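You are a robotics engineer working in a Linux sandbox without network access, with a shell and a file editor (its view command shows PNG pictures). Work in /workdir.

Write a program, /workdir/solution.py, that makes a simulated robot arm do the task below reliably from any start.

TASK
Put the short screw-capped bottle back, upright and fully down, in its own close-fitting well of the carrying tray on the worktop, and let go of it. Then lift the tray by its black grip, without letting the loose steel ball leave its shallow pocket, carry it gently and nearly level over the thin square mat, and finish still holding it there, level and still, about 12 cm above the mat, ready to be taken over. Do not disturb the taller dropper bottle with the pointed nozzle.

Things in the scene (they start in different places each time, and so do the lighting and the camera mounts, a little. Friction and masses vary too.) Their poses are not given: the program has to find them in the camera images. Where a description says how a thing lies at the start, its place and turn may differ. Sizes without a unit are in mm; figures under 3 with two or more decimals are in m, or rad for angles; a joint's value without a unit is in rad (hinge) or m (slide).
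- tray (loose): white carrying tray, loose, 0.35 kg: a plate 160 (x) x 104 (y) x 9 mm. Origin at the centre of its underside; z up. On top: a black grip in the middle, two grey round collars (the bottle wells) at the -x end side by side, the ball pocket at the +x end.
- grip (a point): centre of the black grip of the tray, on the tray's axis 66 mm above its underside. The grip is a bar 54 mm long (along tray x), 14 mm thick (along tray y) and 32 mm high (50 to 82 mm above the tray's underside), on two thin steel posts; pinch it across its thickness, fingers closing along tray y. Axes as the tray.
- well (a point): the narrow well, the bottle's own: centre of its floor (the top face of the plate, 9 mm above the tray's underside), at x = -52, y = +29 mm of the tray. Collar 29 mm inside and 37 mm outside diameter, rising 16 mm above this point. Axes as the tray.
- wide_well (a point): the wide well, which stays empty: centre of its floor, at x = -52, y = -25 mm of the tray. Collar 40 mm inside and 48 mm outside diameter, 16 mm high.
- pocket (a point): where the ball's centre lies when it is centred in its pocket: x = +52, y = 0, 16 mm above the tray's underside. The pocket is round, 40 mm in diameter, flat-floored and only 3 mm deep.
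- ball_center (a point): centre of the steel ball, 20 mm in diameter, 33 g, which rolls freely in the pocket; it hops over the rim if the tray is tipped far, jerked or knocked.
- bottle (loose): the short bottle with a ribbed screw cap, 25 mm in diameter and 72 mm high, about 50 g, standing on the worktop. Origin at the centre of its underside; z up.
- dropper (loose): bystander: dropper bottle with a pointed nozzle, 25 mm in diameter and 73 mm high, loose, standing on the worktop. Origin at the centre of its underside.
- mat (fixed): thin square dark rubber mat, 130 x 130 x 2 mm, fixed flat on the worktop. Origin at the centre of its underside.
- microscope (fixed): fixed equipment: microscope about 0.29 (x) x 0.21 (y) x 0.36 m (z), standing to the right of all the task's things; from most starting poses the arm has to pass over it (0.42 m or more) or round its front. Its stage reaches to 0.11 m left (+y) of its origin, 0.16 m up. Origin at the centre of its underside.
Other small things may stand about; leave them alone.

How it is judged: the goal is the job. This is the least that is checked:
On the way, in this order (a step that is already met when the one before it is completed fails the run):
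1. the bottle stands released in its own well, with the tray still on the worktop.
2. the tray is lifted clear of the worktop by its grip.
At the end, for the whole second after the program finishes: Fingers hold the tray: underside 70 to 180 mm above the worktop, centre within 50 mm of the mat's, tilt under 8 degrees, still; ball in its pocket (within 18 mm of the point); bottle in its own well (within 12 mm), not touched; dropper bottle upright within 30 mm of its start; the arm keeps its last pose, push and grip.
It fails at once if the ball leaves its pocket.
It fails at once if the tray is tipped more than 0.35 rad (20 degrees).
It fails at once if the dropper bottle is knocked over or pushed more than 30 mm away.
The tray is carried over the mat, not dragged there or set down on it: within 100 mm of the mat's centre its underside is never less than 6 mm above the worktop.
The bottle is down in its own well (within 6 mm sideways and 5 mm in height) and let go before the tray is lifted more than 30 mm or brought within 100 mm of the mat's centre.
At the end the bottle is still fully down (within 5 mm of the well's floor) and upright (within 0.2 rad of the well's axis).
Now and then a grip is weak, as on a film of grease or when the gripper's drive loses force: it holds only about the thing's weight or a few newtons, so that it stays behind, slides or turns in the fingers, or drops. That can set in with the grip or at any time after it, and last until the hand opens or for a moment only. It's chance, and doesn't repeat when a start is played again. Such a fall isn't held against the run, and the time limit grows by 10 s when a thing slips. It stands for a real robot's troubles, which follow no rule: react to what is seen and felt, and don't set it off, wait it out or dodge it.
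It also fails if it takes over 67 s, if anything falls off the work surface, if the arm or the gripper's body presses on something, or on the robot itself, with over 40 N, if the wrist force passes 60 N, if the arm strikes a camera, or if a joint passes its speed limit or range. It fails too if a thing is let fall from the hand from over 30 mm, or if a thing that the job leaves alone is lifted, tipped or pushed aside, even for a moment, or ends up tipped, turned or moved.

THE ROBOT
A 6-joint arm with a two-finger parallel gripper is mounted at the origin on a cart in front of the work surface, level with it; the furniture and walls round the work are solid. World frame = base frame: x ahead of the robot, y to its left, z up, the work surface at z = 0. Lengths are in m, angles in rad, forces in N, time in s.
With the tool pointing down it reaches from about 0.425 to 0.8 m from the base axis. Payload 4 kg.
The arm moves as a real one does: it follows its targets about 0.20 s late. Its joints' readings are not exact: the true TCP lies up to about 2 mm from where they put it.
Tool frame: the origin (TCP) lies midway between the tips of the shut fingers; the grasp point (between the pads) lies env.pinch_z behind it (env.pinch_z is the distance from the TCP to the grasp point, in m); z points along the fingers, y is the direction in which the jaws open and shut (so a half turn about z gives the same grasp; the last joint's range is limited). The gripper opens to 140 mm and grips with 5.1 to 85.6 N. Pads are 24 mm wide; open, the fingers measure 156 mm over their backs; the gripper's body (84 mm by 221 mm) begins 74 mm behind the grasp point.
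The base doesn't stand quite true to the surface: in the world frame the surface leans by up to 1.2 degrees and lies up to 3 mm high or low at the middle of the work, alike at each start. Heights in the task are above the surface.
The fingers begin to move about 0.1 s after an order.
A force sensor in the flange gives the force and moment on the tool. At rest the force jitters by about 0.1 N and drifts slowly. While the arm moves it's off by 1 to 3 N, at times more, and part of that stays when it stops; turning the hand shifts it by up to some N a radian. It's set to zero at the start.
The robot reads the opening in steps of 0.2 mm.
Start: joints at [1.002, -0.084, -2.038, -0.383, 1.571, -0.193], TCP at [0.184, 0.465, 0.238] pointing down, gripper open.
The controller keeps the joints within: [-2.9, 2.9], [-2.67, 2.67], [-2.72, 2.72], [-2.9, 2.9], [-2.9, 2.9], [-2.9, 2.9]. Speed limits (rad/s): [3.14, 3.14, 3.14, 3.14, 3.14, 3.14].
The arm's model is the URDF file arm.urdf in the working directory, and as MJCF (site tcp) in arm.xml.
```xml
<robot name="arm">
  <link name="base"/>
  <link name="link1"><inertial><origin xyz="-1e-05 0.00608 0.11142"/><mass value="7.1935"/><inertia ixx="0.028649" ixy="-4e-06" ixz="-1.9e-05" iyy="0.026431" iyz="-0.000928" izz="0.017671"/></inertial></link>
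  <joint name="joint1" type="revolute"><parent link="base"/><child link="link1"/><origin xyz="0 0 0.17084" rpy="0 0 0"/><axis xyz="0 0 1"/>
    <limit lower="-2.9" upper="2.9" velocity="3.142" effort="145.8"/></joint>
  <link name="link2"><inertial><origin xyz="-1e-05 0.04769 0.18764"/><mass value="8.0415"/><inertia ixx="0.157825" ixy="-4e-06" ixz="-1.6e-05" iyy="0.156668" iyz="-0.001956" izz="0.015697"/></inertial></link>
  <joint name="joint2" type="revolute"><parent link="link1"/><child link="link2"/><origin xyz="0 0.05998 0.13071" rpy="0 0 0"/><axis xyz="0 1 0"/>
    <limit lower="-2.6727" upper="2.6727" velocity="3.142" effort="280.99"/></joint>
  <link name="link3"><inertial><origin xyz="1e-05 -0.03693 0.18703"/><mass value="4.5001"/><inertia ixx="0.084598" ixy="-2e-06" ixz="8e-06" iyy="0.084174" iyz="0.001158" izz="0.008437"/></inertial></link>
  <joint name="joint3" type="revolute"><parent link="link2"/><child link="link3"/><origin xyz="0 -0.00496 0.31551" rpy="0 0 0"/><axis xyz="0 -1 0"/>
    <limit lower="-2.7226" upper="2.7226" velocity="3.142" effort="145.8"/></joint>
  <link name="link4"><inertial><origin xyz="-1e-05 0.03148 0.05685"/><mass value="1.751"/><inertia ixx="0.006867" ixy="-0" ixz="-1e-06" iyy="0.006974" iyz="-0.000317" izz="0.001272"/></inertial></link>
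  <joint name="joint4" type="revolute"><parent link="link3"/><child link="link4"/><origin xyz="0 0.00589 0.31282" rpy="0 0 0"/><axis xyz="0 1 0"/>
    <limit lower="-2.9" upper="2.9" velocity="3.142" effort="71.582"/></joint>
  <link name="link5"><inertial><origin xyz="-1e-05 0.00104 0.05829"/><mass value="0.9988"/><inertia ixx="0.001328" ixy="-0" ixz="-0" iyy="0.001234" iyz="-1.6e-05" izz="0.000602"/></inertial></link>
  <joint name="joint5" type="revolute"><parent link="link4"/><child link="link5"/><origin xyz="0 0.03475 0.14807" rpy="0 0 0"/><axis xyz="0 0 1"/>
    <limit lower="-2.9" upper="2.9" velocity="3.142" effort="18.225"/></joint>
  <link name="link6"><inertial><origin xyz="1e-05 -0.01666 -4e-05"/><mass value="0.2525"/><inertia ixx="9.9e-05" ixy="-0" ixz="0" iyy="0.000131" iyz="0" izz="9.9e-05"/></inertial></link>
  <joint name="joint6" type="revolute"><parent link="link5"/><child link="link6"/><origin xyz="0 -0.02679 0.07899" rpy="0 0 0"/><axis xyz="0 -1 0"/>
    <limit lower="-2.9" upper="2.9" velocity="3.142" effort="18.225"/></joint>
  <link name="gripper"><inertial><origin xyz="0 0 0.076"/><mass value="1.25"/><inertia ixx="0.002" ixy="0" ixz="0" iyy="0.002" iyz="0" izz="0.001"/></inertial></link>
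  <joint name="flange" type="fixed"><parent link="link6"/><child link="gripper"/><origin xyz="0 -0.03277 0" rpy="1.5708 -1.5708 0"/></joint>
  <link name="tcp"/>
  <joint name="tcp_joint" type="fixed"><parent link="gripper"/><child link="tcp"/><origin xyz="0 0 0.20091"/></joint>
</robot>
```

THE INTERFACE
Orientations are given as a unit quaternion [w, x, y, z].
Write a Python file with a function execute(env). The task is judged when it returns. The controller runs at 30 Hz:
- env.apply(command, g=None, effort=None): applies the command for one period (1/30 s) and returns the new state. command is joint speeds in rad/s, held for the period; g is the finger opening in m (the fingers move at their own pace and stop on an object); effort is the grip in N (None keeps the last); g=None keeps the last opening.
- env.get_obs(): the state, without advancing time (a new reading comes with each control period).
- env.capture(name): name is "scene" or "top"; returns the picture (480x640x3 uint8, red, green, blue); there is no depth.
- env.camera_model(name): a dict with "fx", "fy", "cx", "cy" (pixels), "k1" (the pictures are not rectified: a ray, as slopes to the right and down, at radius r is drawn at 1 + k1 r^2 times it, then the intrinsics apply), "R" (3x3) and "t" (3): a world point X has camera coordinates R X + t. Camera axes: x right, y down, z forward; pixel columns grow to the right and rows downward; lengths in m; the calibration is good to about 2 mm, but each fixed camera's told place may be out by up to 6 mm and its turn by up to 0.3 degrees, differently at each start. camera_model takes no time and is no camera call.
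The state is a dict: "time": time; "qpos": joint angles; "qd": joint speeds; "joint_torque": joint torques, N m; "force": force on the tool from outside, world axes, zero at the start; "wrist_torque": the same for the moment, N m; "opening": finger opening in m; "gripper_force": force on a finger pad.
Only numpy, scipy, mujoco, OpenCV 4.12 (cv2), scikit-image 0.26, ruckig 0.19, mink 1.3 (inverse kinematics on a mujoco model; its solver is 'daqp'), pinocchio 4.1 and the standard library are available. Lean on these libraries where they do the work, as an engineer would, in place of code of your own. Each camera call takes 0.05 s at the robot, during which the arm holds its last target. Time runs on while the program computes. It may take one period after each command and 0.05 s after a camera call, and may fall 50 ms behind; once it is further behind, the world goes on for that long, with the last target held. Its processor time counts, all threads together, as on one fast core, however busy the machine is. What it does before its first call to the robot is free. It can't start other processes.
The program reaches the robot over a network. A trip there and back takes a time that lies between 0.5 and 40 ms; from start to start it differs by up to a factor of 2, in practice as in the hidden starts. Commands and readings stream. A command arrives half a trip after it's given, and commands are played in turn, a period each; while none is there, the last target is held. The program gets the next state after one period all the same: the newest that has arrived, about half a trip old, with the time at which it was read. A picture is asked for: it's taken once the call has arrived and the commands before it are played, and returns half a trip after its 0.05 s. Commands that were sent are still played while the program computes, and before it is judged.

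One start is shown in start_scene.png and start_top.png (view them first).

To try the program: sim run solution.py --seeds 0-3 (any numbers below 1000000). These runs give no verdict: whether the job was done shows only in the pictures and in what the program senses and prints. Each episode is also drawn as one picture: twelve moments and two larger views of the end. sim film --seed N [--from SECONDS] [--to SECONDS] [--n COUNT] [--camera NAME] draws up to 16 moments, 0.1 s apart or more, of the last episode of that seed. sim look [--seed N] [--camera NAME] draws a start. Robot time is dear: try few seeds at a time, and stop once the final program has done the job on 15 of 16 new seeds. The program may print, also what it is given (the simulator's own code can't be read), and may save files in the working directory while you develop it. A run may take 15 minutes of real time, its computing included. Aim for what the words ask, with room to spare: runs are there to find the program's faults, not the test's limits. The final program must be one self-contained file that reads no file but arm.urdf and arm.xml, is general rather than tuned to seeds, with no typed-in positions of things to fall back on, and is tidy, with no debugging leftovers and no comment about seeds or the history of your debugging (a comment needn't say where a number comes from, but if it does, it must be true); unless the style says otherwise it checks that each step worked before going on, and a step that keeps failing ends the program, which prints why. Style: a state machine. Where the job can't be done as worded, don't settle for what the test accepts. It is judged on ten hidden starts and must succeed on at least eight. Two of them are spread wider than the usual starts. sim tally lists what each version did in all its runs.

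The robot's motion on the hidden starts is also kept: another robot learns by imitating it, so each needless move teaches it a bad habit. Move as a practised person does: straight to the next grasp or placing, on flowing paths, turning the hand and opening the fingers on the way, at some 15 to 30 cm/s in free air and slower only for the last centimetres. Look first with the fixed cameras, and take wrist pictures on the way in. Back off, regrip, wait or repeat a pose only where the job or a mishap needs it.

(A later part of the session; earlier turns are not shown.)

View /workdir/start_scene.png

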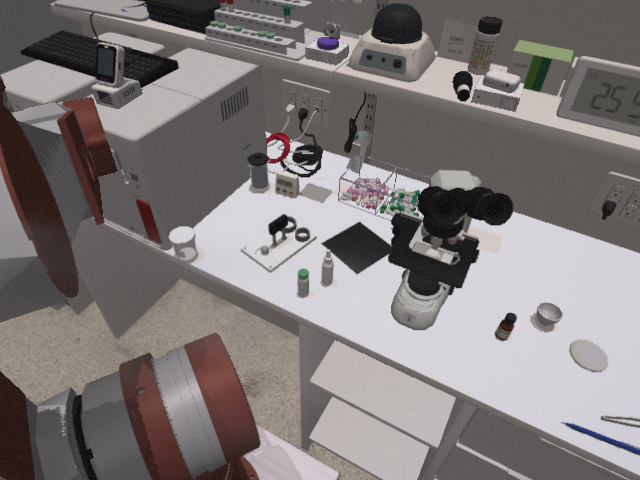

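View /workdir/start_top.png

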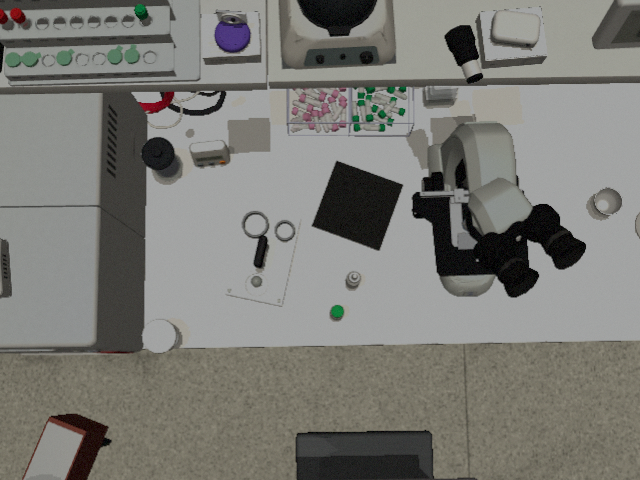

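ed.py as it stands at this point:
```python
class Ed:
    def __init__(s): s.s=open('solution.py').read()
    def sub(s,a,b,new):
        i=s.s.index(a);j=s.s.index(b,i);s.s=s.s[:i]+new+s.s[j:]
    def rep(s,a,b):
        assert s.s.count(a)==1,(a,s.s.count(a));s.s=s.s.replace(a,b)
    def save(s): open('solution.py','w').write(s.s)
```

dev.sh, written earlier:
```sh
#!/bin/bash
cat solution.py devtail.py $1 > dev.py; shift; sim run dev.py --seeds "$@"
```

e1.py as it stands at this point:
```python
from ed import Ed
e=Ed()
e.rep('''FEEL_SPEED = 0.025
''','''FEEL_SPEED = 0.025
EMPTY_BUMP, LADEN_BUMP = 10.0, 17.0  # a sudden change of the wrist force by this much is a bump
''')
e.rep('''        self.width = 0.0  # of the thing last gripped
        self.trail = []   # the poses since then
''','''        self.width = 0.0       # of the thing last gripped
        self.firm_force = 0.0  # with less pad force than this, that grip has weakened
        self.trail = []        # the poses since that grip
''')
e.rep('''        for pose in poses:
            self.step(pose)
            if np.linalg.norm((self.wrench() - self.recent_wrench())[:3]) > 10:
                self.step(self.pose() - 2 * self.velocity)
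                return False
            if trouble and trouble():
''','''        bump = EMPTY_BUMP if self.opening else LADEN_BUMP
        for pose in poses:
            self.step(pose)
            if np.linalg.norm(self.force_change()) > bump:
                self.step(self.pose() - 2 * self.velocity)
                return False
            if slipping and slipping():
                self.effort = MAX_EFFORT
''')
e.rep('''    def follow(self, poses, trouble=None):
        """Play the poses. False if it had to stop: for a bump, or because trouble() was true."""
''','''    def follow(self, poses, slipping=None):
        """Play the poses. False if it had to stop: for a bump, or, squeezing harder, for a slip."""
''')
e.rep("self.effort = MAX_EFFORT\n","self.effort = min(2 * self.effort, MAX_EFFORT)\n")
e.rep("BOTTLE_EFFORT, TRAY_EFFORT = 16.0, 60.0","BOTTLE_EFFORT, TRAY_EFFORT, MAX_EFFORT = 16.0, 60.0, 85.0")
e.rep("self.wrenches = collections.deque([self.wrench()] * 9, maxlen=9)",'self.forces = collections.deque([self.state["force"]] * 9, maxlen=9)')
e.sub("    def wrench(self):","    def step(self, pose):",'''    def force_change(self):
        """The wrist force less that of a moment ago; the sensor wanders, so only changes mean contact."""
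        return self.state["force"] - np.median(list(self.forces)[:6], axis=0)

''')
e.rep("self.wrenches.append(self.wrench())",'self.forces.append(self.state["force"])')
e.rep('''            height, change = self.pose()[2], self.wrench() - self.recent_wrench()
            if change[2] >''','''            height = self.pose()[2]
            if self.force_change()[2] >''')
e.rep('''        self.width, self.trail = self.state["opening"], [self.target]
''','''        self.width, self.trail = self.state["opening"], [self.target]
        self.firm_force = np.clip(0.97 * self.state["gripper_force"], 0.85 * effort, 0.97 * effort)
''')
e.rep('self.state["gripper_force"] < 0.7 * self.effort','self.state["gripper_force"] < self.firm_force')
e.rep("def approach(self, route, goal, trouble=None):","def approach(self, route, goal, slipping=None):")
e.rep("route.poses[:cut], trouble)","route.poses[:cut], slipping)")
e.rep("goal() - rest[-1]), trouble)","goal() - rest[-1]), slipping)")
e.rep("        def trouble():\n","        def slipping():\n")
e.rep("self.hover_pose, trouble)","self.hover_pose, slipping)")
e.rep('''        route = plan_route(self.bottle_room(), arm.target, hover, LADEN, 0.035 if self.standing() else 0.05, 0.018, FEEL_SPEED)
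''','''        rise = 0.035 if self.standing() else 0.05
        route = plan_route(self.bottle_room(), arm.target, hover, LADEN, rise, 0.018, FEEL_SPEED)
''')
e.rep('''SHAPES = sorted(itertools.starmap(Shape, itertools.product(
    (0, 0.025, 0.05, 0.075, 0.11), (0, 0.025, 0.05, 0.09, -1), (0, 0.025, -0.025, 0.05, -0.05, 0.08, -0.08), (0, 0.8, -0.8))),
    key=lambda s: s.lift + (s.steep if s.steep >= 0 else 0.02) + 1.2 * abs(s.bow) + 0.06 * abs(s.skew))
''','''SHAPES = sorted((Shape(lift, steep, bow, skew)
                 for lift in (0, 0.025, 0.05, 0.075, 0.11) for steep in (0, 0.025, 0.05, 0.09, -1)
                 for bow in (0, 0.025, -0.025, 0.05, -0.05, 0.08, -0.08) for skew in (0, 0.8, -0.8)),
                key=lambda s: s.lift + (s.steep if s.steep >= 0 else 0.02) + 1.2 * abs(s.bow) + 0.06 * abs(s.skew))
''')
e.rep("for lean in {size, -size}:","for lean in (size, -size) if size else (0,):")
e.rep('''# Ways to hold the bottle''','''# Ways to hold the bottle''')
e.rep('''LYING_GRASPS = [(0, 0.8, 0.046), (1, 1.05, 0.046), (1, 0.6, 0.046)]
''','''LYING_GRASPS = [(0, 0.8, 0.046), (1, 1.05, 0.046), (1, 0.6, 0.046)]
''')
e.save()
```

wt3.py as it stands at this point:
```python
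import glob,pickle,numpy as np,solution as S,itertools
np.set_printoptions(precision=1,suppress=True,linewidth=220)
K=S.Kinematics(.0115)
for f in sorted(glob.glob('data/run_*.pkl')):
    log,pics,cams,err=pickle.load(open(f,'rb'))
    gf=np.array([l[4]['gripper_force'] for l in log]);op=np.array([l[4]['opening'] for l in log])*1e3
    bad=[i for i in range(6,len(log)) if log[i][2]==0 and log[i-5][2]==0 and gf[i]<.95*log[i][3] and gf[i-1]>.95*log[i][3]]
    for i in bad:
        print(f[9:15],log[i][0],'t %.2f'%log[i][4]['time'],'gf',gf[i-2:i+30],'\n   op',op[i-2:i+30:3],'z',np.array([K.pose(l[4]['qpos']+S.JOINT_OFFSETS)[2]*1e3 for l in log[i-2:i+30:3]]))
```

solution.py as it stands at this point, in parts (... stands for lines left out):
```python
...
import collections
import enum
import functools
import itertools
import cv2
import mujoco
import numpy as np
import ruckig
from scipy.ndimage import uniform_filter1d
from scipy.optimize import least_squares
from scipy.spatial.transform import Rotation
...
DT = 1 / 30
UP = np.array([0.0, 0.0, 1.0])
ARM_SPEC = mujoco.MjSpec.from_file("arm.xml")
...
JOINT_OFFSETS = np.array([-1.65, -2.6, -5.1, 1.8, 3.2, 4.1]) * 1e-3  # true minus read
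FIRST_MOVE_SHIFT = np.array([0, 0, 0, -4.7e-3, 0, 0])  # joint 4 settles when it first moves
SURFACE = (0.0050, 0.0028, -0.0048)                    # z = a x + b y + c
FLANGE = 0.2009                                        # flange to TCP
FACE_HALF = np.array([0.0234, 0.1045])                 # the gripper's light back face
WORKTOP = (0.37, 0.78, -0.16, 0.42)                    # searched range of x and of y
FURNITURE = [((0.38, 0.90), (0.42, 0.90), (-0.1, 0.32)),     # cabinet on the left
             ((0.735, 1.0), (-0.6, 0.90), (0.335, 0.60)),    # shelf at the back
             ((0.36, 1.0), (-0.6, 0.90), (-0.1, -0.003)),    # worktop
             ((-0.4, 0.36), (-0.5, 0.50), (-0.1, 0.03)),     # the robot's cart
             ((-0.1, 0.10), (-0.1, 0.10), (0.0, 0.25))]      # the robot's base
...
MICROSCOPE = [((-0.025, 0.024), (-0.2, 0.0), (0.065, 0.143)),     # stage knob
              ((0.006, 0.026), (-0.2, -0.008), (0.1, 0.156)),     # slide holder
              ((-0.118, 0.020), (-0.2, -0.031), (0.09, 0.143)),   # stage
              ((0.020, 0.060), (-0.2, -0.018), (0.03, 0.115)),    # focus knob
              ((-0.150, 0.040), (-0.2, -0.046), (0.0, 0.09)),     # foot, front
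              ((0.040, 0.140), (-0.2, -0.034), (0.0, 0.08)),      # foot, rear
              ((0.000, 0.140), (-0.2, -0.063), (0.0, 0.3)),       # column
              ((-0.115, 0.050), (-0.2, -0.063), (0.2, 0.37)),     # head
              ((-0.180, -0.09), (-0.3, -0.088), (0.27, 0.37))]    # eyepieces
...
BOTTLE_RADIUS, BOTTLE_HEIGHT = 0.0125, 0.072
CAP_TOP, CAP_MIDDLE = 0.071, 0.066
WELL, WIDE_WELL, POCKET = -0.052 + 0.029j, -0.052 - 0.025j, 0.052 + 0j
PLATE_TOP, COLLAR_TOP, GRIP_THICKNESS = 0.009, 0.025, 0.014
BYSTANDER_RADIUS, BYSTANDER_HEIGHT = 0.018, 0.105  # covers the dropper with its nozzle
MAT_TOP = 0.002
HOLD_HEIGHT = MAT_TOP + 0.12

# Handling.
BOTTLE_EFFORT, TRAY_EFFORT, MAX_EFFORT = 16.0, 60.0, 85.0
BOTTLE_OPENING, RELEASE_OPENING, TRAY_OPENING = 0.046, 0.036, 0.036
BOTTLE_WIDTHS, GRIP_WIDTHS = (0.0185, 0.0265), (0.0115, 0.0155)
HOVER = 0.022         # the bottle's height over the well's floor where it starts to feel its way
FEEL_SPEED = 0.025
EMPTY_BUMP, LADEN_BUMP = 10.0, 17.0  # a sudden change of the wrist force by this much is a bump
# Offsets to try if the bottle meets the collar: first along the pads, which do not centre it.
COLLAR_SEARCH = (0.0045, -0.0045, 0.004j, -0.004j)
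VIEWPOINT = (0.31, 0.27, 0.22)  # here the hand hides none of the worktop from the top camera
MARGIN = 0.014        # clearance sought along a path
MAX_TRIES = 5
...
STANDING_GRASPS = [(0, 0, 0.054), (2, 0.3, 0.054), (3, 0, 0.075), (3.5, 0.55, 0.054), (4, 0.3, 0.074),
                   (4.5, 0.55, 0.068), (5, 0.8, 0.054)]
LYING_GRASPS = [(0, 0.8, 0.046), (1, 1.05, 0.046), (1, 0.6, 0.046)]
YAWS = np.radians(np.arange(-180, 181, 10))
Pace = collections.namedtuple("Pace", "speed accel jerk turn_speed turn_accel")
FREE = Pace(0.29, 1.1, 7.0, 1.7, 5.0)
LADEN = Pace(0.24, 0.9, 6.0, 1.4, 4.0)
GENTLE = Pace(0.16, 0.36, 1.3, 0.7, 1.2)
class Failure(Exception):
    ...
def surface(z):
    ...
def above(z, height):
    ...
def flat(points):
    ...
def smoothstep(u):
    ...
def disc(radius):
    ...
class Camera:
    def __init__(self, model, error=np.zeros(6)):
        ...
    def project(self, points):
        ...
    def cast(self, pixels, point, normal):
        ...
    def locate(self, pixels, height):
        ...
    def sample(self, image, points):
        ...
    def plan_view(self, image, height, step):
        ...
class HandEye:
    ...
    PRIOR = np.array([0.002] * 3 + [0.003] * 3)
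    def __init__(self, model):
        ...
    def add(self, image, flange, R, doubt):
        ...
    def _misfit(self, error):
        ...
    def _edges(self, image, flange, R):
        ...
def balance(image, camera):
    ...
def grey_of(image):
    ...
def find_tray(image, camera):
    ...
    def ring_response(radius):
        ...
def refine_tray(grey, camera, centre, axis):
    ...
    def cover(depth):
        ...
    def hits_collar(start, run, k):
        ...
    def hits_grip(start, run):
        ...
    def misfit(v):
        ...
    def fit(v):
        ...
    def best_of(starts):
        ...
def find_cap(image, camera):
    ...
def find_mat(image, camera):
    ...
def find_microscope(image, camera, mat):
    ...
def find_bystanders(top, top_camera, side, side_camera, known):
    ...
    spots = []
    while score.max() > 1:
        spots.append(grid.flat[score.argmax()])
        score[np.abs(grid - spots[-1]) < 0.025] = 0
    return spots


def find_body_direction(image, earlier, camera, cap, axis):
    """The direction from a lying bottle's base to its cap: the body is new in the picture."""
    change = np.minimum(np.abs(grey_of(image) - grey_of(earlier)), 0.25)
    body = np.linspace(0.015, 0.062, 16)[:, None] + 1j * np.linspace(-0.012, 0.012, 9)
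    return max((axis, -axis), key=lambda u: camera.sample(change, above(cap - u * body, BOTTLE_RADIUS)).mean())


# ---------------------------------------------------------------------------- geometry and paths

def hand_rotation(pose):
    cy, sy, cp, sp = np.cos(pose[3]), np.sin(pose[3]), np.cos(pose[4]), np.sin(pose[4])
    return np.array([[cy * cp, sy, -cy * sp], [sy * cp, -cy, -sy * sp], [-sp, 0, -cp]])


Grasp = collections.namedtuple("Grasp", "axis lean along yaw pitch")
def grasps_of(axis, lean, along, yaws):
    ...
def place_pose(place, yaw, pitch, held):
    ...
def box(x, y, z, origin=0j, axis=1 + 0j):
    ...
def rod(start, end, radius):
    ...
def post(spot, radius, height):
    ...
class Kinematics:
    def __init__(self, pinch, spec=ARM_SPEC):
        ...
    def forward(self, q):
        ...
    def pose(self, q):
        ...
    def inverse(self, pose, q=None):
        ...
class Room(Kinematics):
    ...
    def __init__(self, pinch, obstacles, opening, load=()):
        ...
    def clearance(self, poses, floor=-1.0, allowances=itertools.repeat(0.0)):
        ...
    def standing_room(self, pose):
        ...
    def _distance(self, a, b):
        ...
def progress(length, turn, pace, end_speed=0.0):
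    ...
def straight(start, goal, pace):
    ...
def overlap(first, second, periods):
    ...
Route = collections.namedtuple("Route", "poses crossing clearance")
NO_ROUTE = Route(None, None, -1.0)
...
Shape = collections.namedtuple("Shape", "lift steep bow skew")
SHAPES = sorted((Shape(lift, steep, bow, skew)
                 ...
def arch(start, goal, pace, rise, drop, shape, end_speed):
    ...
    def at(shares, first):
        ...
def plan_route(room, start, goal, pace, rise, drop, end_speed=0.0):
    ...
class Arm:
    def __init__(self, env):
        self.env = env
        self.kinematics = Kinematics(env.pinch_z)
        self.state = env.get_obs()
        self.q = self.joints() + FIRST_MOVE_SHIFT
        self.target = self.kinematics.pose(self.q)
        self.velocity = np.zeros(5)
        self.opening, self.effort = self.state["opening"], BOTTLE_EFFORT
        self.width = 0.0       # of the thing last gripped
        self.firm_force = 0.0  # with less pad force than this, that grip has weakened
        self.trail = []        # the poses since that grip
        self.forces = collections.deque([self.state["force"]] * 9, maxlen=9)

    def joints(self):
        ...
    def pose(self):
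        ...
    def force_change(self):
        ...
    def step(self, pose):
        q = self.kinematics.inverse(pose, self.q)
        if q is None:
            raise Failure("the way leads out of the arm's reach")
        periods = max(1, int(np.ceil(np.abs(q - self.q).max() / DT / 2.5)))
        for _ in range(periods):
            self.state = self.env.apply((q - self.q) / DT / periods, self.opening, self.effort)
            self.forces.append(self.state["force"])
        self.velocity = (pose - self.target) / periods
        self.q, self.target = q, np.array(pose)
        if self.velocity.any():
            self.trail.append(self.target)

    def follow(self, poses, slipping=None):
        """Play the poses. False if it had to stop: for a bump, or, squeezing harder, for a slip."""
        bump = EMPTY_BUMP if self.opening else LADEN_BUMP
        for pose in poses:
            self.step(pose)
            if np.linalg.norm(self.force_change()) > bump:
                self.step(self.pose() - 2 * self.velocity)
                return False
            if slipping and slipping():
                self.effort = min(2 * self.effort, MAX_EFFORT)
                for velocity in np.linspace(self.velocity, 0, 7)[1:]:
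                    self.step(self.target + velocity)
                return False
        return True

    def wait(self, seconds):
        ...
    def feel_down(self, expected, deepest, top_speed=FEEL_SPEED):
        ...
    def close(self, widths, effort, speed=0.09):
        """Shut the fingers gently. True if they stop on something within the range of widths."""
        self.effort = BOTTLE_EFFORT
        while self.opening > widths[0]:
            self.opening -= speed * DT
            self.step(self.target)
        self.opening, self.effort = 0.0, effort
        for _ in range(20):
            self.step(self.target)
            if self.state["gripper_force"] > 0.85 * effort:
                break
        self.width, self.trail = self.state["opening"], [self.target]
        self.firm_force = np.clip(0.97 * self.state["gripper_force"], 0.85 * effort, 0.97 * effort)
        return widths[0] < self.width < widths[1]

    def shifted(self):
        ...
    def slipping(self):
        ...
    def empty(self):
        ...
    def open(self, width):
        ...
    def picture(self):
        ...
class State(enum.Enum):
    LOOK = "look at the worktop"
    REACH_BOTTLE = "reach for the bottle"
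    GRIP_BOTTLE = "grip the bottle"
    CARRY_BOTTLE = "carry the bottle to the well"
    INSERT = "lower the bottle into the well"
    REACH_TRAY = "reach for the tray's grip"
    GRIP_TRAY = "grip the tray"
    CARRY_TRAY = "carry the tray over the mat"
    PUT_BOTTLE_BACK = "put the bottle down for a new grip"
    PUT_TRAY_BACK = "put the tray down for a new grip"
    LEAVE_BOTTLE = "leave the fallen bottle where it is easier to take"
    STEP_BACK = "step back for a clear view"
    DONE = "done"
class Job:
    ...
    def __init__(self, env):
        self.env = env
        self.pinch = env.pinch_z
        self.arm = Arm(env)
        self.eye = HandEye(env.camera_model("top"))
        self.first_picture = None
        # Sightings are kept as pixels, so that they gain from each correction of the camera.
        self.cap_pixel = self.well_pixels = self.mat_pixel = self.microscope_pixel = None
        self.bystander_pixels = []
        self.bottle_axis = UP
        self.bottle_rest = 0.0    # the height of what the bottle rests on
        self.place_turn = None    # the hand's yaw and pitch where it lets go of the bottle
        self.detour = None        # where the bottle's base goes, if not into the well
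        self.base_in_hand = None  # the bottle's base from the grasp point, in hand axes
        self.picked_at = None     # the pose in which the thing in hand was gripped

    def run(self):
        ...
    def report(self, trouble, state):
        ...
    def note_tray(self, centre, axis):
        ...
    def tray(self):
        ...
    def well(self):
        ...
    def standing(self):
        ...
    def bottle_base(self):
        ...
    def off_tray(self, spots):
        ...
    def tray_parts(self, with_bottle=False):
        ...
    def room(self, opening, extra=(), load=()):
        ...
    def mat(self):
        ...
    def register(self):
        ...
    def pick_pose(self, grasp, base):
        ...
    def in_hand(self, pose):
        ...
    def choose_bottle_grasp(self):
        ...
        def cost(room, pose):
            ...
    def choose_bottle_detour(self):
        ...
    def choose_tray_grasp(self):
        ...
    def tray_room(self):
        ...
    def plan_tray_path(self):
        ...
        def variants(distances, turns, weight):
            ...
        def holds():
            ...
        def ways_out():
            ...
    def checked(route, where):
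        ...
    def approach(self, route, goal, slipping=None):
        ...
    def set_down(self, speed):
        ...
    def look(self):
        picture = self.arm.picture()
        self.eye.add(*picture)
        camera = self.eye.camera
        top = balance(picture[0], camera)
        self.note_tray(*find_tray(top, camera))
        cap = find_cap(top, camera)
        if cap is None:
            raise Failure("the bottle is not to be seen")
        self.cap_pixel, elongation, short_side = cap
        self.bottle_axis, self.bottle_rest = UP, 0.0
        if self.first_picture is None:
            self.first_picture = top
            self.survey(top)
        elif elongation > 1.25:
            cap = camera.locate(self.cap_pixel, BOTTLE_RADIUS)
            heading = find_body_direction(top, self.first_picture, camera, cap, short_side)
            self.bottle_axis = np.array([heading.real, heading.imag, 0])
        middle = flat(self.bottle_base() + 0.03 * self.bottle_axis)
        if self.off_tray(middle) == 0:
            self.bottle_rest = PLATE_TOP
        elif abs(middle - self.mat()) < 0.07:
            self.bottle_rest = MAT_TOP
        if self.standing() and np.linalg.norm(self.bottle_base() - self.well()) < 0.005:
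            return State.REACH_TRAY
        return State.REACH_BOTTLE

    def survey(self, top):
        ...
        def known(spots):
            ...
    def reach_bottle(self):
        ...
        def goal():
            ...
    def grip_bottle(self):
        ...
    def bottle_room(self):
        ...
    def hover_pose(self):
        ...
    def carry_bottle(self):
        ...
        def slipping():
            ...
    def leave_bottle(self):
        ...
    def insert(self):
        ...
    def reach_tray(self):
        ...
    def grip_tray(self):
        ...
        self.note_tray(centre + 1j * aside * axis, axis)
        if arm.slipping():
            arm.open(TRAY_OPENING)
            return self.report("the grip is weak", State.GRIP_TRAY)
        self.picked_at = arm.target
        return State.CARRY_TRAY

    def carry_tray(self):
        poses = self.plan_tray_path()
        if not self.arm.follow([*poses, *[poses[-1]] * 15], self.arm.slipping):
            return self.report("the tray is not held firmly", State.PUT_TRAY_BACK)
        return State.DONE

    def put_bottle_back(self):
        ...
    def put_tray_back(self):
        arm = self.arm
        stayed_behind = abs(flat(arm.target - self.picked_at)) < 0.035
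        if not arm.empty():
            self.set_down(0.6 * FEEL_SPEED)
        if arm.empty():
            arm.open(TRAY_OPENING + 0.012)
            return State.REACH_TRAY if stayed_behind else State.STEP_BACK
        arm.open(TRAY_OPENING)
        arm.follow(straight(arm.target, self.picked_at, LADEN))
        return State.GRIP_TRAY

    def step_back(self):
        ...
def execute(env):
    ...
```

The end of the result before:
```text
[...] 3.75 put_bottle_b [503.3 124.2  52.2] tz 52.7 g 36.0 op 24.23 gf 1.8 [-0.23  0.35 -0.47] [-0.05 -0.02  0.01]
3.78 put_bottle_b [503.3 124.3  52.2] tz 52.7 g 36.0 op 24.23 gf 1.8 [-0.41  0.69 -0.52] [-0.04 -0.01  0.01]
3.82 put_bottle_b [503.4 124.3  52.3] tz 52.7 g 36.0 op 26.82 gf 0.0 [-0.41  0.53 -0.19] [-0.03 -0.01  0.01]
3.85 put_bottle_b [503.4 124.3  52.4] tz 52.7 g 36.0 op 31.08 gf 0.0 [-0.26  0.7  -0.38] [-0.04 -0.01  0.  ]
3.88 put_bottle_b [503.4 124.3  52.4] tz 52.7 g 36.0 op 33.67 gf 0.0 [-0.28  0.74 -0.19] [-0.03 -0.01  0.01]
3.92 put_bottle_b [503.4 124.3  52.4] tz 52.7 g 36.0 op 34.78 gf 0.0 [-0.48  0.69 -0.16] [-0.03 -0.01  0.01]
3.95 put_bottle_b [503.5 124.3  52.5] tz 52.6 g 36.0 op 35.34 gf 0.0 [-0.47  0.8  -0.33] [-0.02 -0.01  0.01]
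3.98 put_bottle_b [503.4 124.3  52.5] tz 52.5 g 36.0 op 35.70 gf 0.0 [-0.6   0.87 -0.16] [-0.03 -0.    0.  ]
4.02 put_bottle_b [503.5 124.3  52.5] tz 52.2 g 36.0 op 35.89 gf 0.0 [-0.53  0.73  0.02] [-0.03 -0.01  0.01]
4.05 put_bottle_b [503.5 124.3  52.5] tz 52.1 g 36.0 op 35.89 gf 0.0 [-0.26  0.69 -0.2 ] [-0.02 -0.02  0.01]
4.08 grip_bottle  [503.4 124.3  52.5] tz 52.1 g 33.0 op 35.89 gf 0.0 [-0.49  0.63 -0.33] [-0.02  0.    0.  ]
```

```bash
cd /workdir && cat > e2.py <<'E'
from ed import Ed
e=Ed()
e.rep("                self.effort = min(2 * self.effort, MAX_EFFORT)\n","")
e.rep("BOTTLE_EFFORT, TRAY_EFFORT, MAX_EFFORT = 16.0, 60.0, 85.0","BOTTLE_EFFORT, TRAY_EFFORT = 16.0, 60.0")
e.rep("for a bump, or, squeezing harder, for a slip.","for a bump, or because slipping() was true.")
e.rep('''        self.trail = []        # the poses since that grip
''','''        self.trail = []        # the poses since that grip
        self.last_held = None  # the pose in which the fingers last stood as in that grip
''')
e.rep('''        if self.velocity.any():
            self.trail.append(self.target)
''','''        if self.velocity.any():
            self.trail.append(self.target)
        if not self.opening and not self.shifted():
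            self.last_held = self.pose()
''')
e.rep('''        self.width, self.trail = self.state["opening"], [self.target]
''','''        self.width, self.trail, self.last_held = self.state["opening"], [self.target], self.target
''')
e.rep('''        stayed_behind = abs(flat(arm.target - self.picked_at)) < 0.035
''','')
e.rep('''            arm.open(TRAY_OPENING + 0.012)
''','''            moved = arm.last_held - self.picked_at
            stayed_behind = abs(flat(moved)) < 0.006 and moved[2] < 0.045
            arm.open(TRAY_OPENING + 0.012)
''')
e.save()
E
python e2.py
cat > su_c.py <<'E'
def setup(job,spy):
    when=np.random.default_rng().uniform(.95,1.5);st={};real=spy.apply;print('drop at',when)
    def apply(v,g=None,e=None):
        now=job.arm.state['time']
        if spy.tag=='carry_tray': st.setdefault('t',now)
        t=now-st.get('t',1e9)-when;fake=False
        if 0<t<.2: g=.0175
        if 0<t<.32: fake=True
        o=real(v,g,e)
        if fake: o=dict(o,opening=job.arm.width,gripper_force=60. if t<.1 else 30.)
        return o
    spy.apply=apply;look=job.look
    def look2():
        s=look();print('  look: base-well',(job.bottle_base()-job.well())*1e3,'axis',job.bottle_axis,'tray',job.tray());return s
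    job.look=look2
E
./dev.sh su_c.py 17,18,19 | tee out.txt; python ends.py; cat lk.py
```

```text
seed 17: ran (43.43 s, 0.87 s of it while the program computed)
  peaks (forces smoothed over 0.04 s; joint_speed as a share of its limit): {'wrist_N': 5.58, 'joint_speed': 0.61}
  printed:
    drop at 1.1705151448407343
      look: base-well [ -37.26 -326.11  -10.1 ] axis [0. 0. 1.] tray (np.complex128(0.5377527129392404+0.2897096986764193j), np.complex128(0.961486274190928+0.27485295076176214j))
    11.7 s: the tray is not held firmly; will put the tray down for a new grip
      look: base-well [-9.79 75.35  3.84] axis [-0.02  1.    0.  ] tray (np.complex128(0.5631147908432521+0.23639064722353637j), np.complex128(0.967363859765417+0.25339132348948895j))
      look: base-well [-6.27 -1.08  3.45] axis [-0.51  0.86  0.  ] tray (np.complex128(0.5629828384270374+0.23630467980516837j), np.complex128(0.9672115092765123+0.2539722353389263j))
    29.1 s: the fingers missed the bottle; will step back for a clear view
      look: base-well [-6.33  0.49  3.47] axis [-0.5   0.87  0.  ] tray (np.complex128(0.5629808132265763+0.23627651720863158j), np.complex128(0.967252057545238+0.2538177637095236j))
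    34.4 s: the fingers missed the bottle; will step back for a clear view
      look: base-well [ 7.97 10.96  3.55] axis [-0.53  0.85  0.  ] tray (np.complex128(0.562974971570341+0.2362454533811626j), np.complex128(0.9674039779794239+0.25323811598885804j))
    39.7 s: the fingers missed the bottle; will step back for a clear view
    Stopped tried 5 times to look at the worktop
    look@0.0 reach_bottle@0.1 grip_bottle@3.2 carry_bottle@3.7 insert@6.2 reach_tray@7.8 grip_tray@9.8 carry_tray@10.2 put_tray_back@11.7 step_back@12.1 look@14.2 reach_bottle@14.2 grip_bottle@16.4 carry_bottle@16.9 leave_bottle@20.9 step_back@22.2 look@24.4 reach_bottle@24.4 grip_bottle@28.1 step_back@29.1 look@31.4 reach_bottle@31.4 grip_bottle@33.4 step_back@34.4 look@36.7 reach_bottle@36.8 grip_bottle@38.7 step_back@39.7
    log 25ecdd cam [-0.97 -0.41  1.01  4.52 -1.97  0.53] 14
seed 18: ran (13.95 s, 0.31 s of it while the program computed)
  peaks (forces smoothed over 0.04 s; joint_speed as a share of its limit): {'wrist_N': 5.85, 'joint_speed': 0.46}
  printed:
    drop at 1.231731851322365
      look: base-well [-92.9    6.15  -9.45] axis [0. 0. 1.] tray (np.complex128(0.6172641803934361+0.1483715157243285j), np.complex128(0.6004777604111345+0.7996414566864503j))
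    10.0 s: the tray is not held firmly; will put the tray down for a new grip
    Stopped the bottle is not to be seen
    look@0.0 reach_bottle@0.1 grip_bottle@2.9 carry_bottle@3.4 insert@4.9 reach_tray@6.5 grip_tray@8.0 carry_tray@8.4 put_tray_back@10.0 step_back@10.4 look@12.4
    log eb32eb cam [-2.69  0.55  0.07 -2.11 -1.91  5.79] 5
seed 19: ran (13.69 s, 0.35 s of it while the program computed)
  peaks (forces smoothed over 0.04 s; joint_speed as a share of its limit): {'wrist_N': 4.82, 'joint_speed': 0.45}
  printed:
    drop at 1.2752021605091493
      look: base-well [-91.84   9.18  -9.43] axis [0. 0. 1.] tray (np.complex128(0.5389543158836695+0.1582344260883216j), np.complex128(0.7631260763154757-0.6462496357038406j))
    9.6 s: the tray is not held firmly; will put the tray down for a new grip
      look: base-well [ 5.79 92.43  5.9 ] axis [ 0.72 -0.7   0.  ] tray (np.complex128(0.5706453274895114+0.22945976298089263j), np.complex128(0.7645228052854366-0.6445966802571096j))
    Stopped there is no room for the hand at the bottle or at the well
    look@0.0 reach_bottle@0.1 grip_bottle@2.5 carry_bottle@3.0 insert@4.6 reach_tray@6.0 grip_tray@7.6 carry_tray@8.0 put_tray_back@9.6 step_back@10.1 look@12.1 reach_bottle@12.1
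    log fb9724 cam [-1.3   1.98 -2.66 -1.44 -4.96  2.55] 5
seed 17 drawn, picture: /workdir/pics/film_66_17.png
seed 18 drawn, picture: /workdir/pics/film_66_18.png
seed 19 drawn, picture: /workdir/pics/film_66_19.png
3 run
import re,sys,pickle,cv2,numpy as np
hs=re.findall(r'log (\w+)',open('out.txt').read());ims=[]
for h in hs:
    log,pics,cams,err=pickle.load(open(f'data/run_{h}.pkl','rb'))
    for p in [p for p in pics if p[1]=='look' and p[0]=='top'][1:]:
        ims.append(cv2.resize(p[2][130:400,130:470,::-1],None,fx=1.8,fy=1.8,interpolation=cv2.INTER_CUBIC));cv2.putText(ims[-1],h,(5,20),0,.6,(0,255,255))
while len(ims)%3: ims.append(ims[0]*0)
cv2.imwrite('pics/b.png',np.vstack([np.hstack(ims[i:i+3]) for i in range(0,len(ims),3)]))
```

```bash
cd /workdir && python lk.py; sim film --seed 18 --from 9.4 --to 10.9 --n 16
```

View /workdir/pics/b.png

```text
picture: /workdir/pics/part_1_18.png
```

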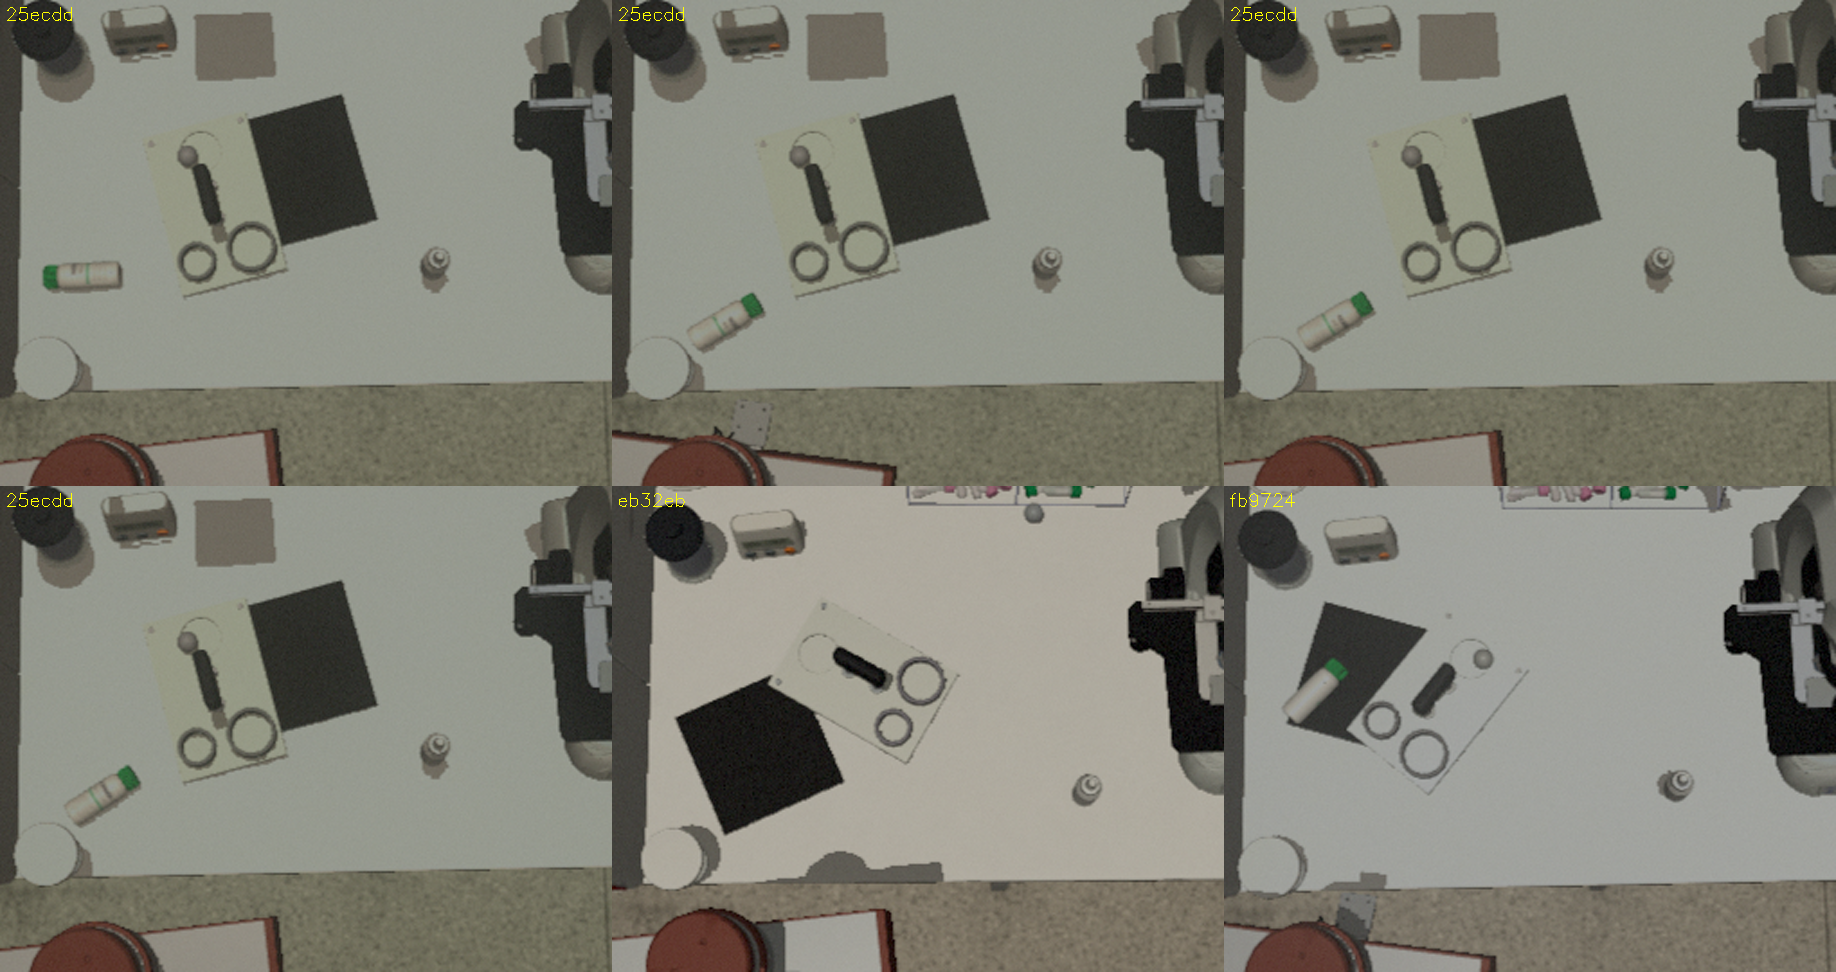

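```bash
cd /workdir && cat dbg.py | head -30; cat fake.py | head -40; cat > t18.py <<'E'
import glob,pickle,numpy as np,solution as S,cv2
np.set_printoptions(precision=2,suppress=True,linewidth=220)
def body(image,camera,cap,u):
    pts=np.linspace(0.012,0.058,16)[:,None]+1j*np.linspace(-0.018,0.018,25)
    patch=camera.sample(np.log(S.grey_of(image)+.15),S.above(cap-u*pts,S.BOTTLE_RADIUS))
    prof=np.median(patch,0)
    a=np.abs(prof[2:]-prof[:-2])
    return min(a[:8].max(),a[-8:].max()),patch
def ball(image,camera,centre,axis):
    cells=(np.mgrid[-24:25,-24:25].T@[1j,1])*1e-3
    view=camera.sample(np.log(S.grey_of(image)+.15),S.above(centre+axis*S.POCKET+cells,0.016))
    return cv2.erode(cv2.morphologyEx(view,cv2.MORPH_BLACKHAT,S.disc(13)),S.disc(4))[np.abs(cells)<.012].max(),view
ims=[];bs=[]
for f in sorted(glob.glob('data/run_*.pkl')):
    log,pics,cams,err=pickle.load(open(f,'rb'));cam=S.Camera(cams['top'],err*S.HandEye.PRIOR)
    for p in [p for p in pics if p[1]=='look' and p[0]=='top']:
        top=S.balance(p[2],cam);c=S.find_cap(top,cam);t=S.find_tray(top,cam);b,v=ball(top,cam,*t);s='%s ball %.2f'%(f[9:15],b);bs.append(v-v.mean())
        if c and c[1]>1.25:
            cap=cam.locate(c[0],S.BOTTLE_RADIUS);r=[body(top,cam,cap,u) for u in (c[2],-c[2])]
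            s+=' body %.3f %.3f'%(r[0][0],r[1][0]);ims.append(np.vstack([r[0][1],r[1][1]]))
        print(s)
a=cv2.resize(np.hstack([i-i.mean() for i in ims]),None,fx=5,fy=8)*300+128
while len(bs)%16: bs.append(bs[0]*0)
b=cv2.resize(np.vstack([np.hstack(bs[i:i+16]) for i in range(0,len(bs),16)]),None,fx=2,fy=2)*300+128
w=max(a.shape[1],b.shape[1]);pad=lambda x:np.pad(x,((0,0),(0,w-x.shape[1])))
cv2.imwrite('pics/c.png',np.vstack([pad(a),pad(b)]).clip(0,255))
E
OMP_NUM_THREADS=1 python t18.py
```

View /workdir/pics/c.png

```text
from fake import *
import mujoco
np.set_printoptions(precision=3,suppress=True,linewidth=200)
def worst(room,pose):
    q=room.inverse(pose)
    if q is None: return 'noIK'
    n=room.fixed;names='cab shelf table cart base knob holder stage focus foot foot2 column head eye'.split()
    parts='link3 drum link4 wrist body bracket f1 f2 load load2'.split()
    r=sorted((room._distance(i,j),i,j-n) for i in range(n) for j in range(n,room.model.ngeom))[:2]
    return [(round(d*1e3),names[i] if i<14 else ('o',room.model.geom_pos[i]),parts[j]) for d,i,j in r]
pr=S.plan_route;last={}
def plan(room,start,goal,*a):
    r=pr(room,start,goal,*a);last.update(room=room,start=start,goal=goal,r=r);return r
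S.plan_route=plan
def explain(i,mod=None):
    last.clear();J,ok=run(i,mod)
    if ok: return
    print(i,'bottle',J.bottle_base(),'well',J.well(),'tray',np.round(J.tray()[0],3),np.angle(J.tray()[1]).round(2),'mat',J.eye.camera.locate(J.mat_pixel,0).round(3))
    if not last:
        for lean in (0,.55):
          for y in (-1.57,-.8,0,.8,1.57,2.3):
            p=J.pick_pose(y,lean,.054);print('  ',lean,y,worst(J.room(.046),p),worst(J.room(.036),J.place_pose(y,lean,J.in_hand(p))))
        return
    r=last['r'];print('  ',last['start'],last['goal'])
    if r.poses is not None:
        p=min(r.poses[r.crossing],key=lambda p:last['room'].clearance([p]));print('  ',p,worst(last['room'],p))
if __name__=='__main__':
  for i in map(int,sys.argv[1:]): explain(i)
import pickle,numpy as np,time,sys,cv2,cProfile,pstats
import solution as S
class Env:
    pinch_z=.0115
    def __init__(s,i):
        s.d=pickle.load(open(f'data/s{i}.pkl','rb'));s.o=dict(s.d['obs']);s.w=None;s.n=0
    def get_obs(s): return dict(s.o)
    def capture(s,n): return s.d[n]
    def camera_model(s,n): return s.d[n+'_m']
    def apply(s,v,g,e):
        o=s.o;o['qpos']=o['qpos']+v/30+(S.FIRST_MOVE_SHIFT if s.n==0 else 0);s.n+=1;o['time']+=1/30;o['qd']=v
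        p=s.job.arm.kinematics.forward(o['qpos']+S.JOINT_OFFSETS)[0];w=.024 if not s.tray else .014
        o['opening']=max(g,w);o['gripper_force']=e if g<w else 0
        o['force']=np.array([0,0,3. if s.ins and p[2]<s.job.hover_pose()[2]-S.HOVER else 0]);s.vmax=max(s.vmax,abs(v).max())
        return dict(o)
def run(i,mod=None):
    env=Env(i);J=S.Job(env);env.job=J;env.vmax=0;J.register=lambda:True
    st=S.State.LOOK;out=[];routes=[]
    ck=S.Job.checked
    J.checked=lambda r,w:(routes.append(r),ck(r,w))[1]
    try:
      while st is not S.State.DONE:
        env.ins=st is S.State.INSERT;env.tray='TRAY' in st.name and st is not S.State.REACH_TRAY
        t=time.process_time();n=st.name;st=getattr(J,n.lower())();out.append(int(1e3*(time.process_time()-t)))
        if n=='LOOK': c0=(mod and mod(J),J.tray()[0])[1]
    except S.Failure as e: print('FAIL',e);return J,False
    J.routes=routes;J.cpu=out;c,a=J.tray();mat=J.eye.camera.locate(J.mat_pixel,0)
    print(i,'cpu',out,'T %.1f v %.1f'%(env.o['time'],env.vmax),'pick','','place',np.round(J.place_turn,2),'grip',np.round(J.picked_at[2:4],3),'aside %.3f'%abs(J.tray()[0]-c0),'end %.3f %.2f'%(abs(S.flat(J.arm.target)-mat),J.arm.target[3]-J.picked_at[3]),'clr',[round(r.clearance*1e3) for r in routes],'top',[round(r.poses[:,2].max()*1e3) for r in routes[1:]],np.round(J.eye.camera.locate(J.microscope_pixel,.135),3))
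    return J,True
if __name__=='__main__':
  ims=[]
  for i in range(32):
    J,_=run(i);im=J.env.d['top'][...,::-1].copy()
    for p in J.bystander_pixels: cv2.circle(im,tuple(int(a) for a in p),10,(0,0,255))
    for p in (J.cap_pixel,J.mat_pixel,J.microscope_pixel,*J.well_pixels): cv2.circle(im,tuple(int(a) for a in p),2,(255,0,255),-1)
    ims.append(im[110:380,130:470])
  cv2.imwrite('pics/a.png',np.vstack([np.hstack(ims[i:i+5]) for i in range(0,30,5)]))
088820 ball 0.19
151496 ball 0.34
151496 ball 0.33
151496 ball 0.32
151496 ball 0.32
171e2f ball 0.15
259c72 ball 0.30
25ecdd ball 0.28
25ecdd ball 0.33 body 0.010 0.165
25ecdd ball 0.32 body 0.118 0.002
25ecdd ball 0.32 body 0.113 0.005
25ecdd ball 0.32 body 0.131 0.002
289298 ball 0.26
31db24 ball 0.30
31db24 ball 0.29 body 0.003 0.224
31db24 ball 0.30 body 0.002 0.252
32b2ec ball 0.19
32b2ec ball 0.17
380dcd ball 0.47
4e480c ball 0.12
4e480c ball 0.13 body 0.108 0.015
4e480c ball 0.12
56c17f ball 0.28
571a7e ball 0.21
6789ca ball 0.36
6789ca ball 0.36
90279f ball 0.44
91696d ball 0.23
91696d ball 0.24 body 0.019 0.302
95a227 ball 0.16
95a227 ball 0.17 body 0.002 0.122
95a227 ball 0.17 body 0.175 0.001
967b03 ball 0.29
a3c523 ball 0.37
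b0154d ball 0.20
b0154d ball 0.20
db1e2b ball 0.25
eb32eb ball 0.29
eb32eb ball 0.01
fb9724 ball 0.24
fb9724 ball 0.22 body 0.009 0.503
ff8346 ball 0.24
ff8346 ball 0.24
[ WARN:0@4.142] global loadsave.cpp:1063 imwrite_ Unsupported depth image for selected encoder is fallbacked to CV_8U.
```

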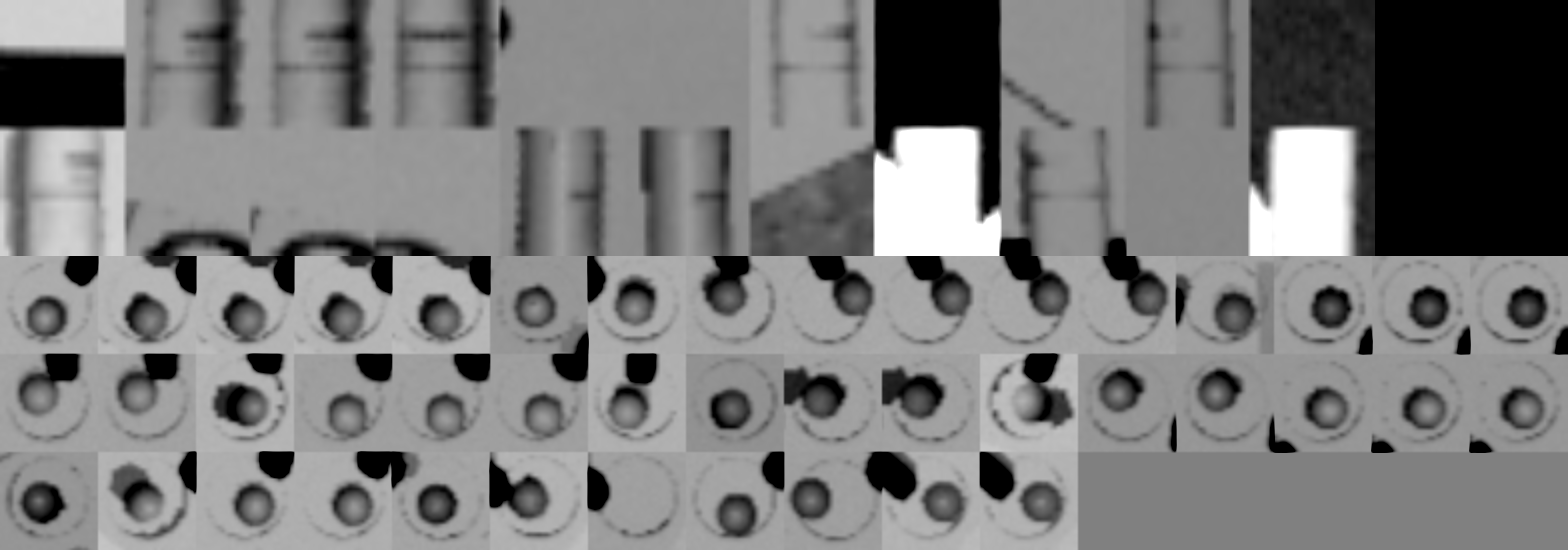

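```bash
cd /workdir && cat > e3.py <<'E'
from ed import Ed
e=Ed()
e.sub("def find_body_direction(","# ---------------------------------------------------------------------------- geometry",'''def find_body_direction(image, camera, cap, axis):
    """The direction from a lying bottle's base to its cap: the body shows as two long parallel edges."""
    shade = np.log(grey_of(image) + 0.15)
    body = np.linspace(0.012, 0.058, 16)[:, None] + 1j * np.linspace(-0.018, 0.018, 25)

    def weaker_edge(direction):
        profile = np.median(camera.sample(shade, above(cap - direction * body, BOTTLE_RADIUS)), axis=0)
        steps = np.abs(profile[2:] - profile[:-2])
        return min(steps[:8].max(), steps[-8:].max())

    return max((axis, -axis), key=weaker_edge)


def ball_is_in(image, camera, pocket):
    """Whether there is a dark spot of the ball's size in the pocket."""
    cells = (np.mgrid[-24:25, -24:25].T @ [1j, 1]) * 1e-3
    view = camera.sample(np.log(grey_of(image) + 0.15), above(pocket + cells, 0.016))
    spots = cv2.erode(cv2.morphologyEx(view, cv2.MORPH_BLACKHAT, disc(13)), disc(4))
    return spots[np.abs(cells) < 0.012].max() > 0.04


''')
e.rep("        self.first_picture = None\n","")
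e.sub("        self.note_tray(*find_tray(top, camera))","            self.bottle_axis = np.array([heading",'''        first_look = self.mat_pixel is None
        centre, axis = find_tray(top, camera)
        self.note_tray(centre, axis)
        if not first_look and not ball_is_in(top, camera, centre + POCKET * axis):
            raise Failure("the ball has left its pocket")
        cap = find_cap(top, camera)
        if cap is None:
            raise Failure("the bottle is not to be seen")
        self.cap_pixel, elongation, short_side = cap
        self.bottle_axis, self.bottle_rest = UP, 0.0
        if first_look:
            self.survey(top)
        elif elongation > 1.25:
            heading = find_body_direction(top, camera, camera.locate(self.cap_pixel, BOTTLE_RADIUS), short_side)
''')
e.rep("self.well()) < 0.005:","self.well()) < 0.007:")
e.save()
E
python e3.py; sed -i 's/uniform(.95,1.5)/uniform(.45,.6)/' su_c.py
OMP_NUM_THREADS=1 python - <<'E'
import pickle,solution as S
r=[]
for i in range(32):
    d=pickle.load(open(f'data/s{i}.pkl','rb'));c=S.Camera(d['top_m']);t=S.balance(d['top'],c);ce,a=S.find_tray(t,c);r.append(S.ball_is_in(t,c,ce+S.POCKET*a))
print(sum(r))
E
./dev.sh su_c.py 17,21 | tee out.txt; python ends.py
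```

```text
32
seed 17: ran (16.99 s, 0.17 s of it while the program computed)
  peaks (forces smoothed over 0.04 s; joint_speed as a share of its limit): {'wrist_N': 5.57, 'joint_speed': 0.53}
  printed:
    drop at 0.5065553482699451
      look: base-well [ -37.26 -326.11  -10.1 ] axis [0. 0. 1.] tray (np.complex128(0.5377527129392404+0.2897096986764193j), np.complex128(0.961486274190928+0.27485295076176214j))
    11.0 s: the tray is not held firmly; will put the tray down for a new grip
    DONE
    look@0.0 reach_bottle@0.1 grip_bottle@3.2 carry_bottle@3.7 insert@6.2 reach_tray@7.8 grip_tray@9.8 carry_tray@10.2 put_tray_back@11.0 reach_tray@11.5 grip_tray@12.3 carry_tray@12.8
    log 25ecdd cam [-0.5  -1.07  0.76  3.81 -2.47  0.5 ] 4
seed 21: ran (31.04 s, 0.7 s of it while the program computed)
  peaks (forces smoothed over 0.04 s; joint_speed as a share of its limit): {'wrist_N': 9.26, 'joint_speed': 0.51}
  printed:
    drop at 0.584992570817252
      look: base-well [ -77.88 -102.14   -9.68] axis [0. 0. 1.] tray (np.complex128(0.568771027758362+0.20239904861484853j), np.complex128(0.2824245762293323+0.9592895072613283j))
    3.9 s: the bottle is not held firmly; will put the bottle down for a new grip
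    11.7 s: the tray is not held firmly; will put the tray down for a new grip
      look: base-well [-21.55   9.98  -9.08] axis [0. 0. 1.] tray (np.complex128(0.5661012654915569+0.20474923760313143j), np.complex128(0.2686661190005914+0.9632333655460447j))
    16.5 s: the fingers missed the bottle; will step back for a clear view
      look: base-well [-22.52  12.84  -9.08] axis [0. 0. 1.] tray (np.complex128(0.5658857157879227+0.20670067637459832j), np.complex128(0.2994606005239121+0.954108667151629j))
    21.1 s: the fingers missed the bottle; will step back for a clear view
      look: base-well [-20.28  11.68  -9.07] axis [0. 0. 1.] tray (np.complex128(0.5644746743585074+0.20986394145688997j), np.complex128(0.36880701459363074+0.9295059902908284j))
    25.6 s: the fingers missed the bottle; will step back for a clear view
      look: base-well [-21.5    9.84  -9.08] axis [0. 0. 1.] tray (np.complex128(0.5626005794896614+0.21286625921100558j), np.complex128(0.43222613314230246+0.9017652520633364j))
    Stopped tried 5 times to grip the bottle
    look@0.0 reach_bottle@0.1 grip_bottle@3.0 carry_bottle@3.5 put_bottle_back@3.9 grip_bottle@5.3 carry_bottle@5.6 insert@7.3 reach_tray@8.9 grip_tray@10.4 carry_tray@10.8 put_tray_back@11.7 step_back@12.2 look@14.2 reach_bottle@14.2 grip_bottle@16.1 step_back@16.5 look@18.7 reach_bottle@18.8 grip_bottle@20.7 step_back@21.1 look@23.2 reach_bottle@23.3 grip_bottle@25.2 step_back@25.6 look@27.7 reach_bottle@27.7
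    log 060ed1 cam [-3.43  3.61  0.5   0.2  -1.16 -6.31] 13
seed 17 drawn, picture: /workdir/pics/film_68_17.png
seed 21 drawn, picture: /workdir/pics/film_68_21.png
2 run
```

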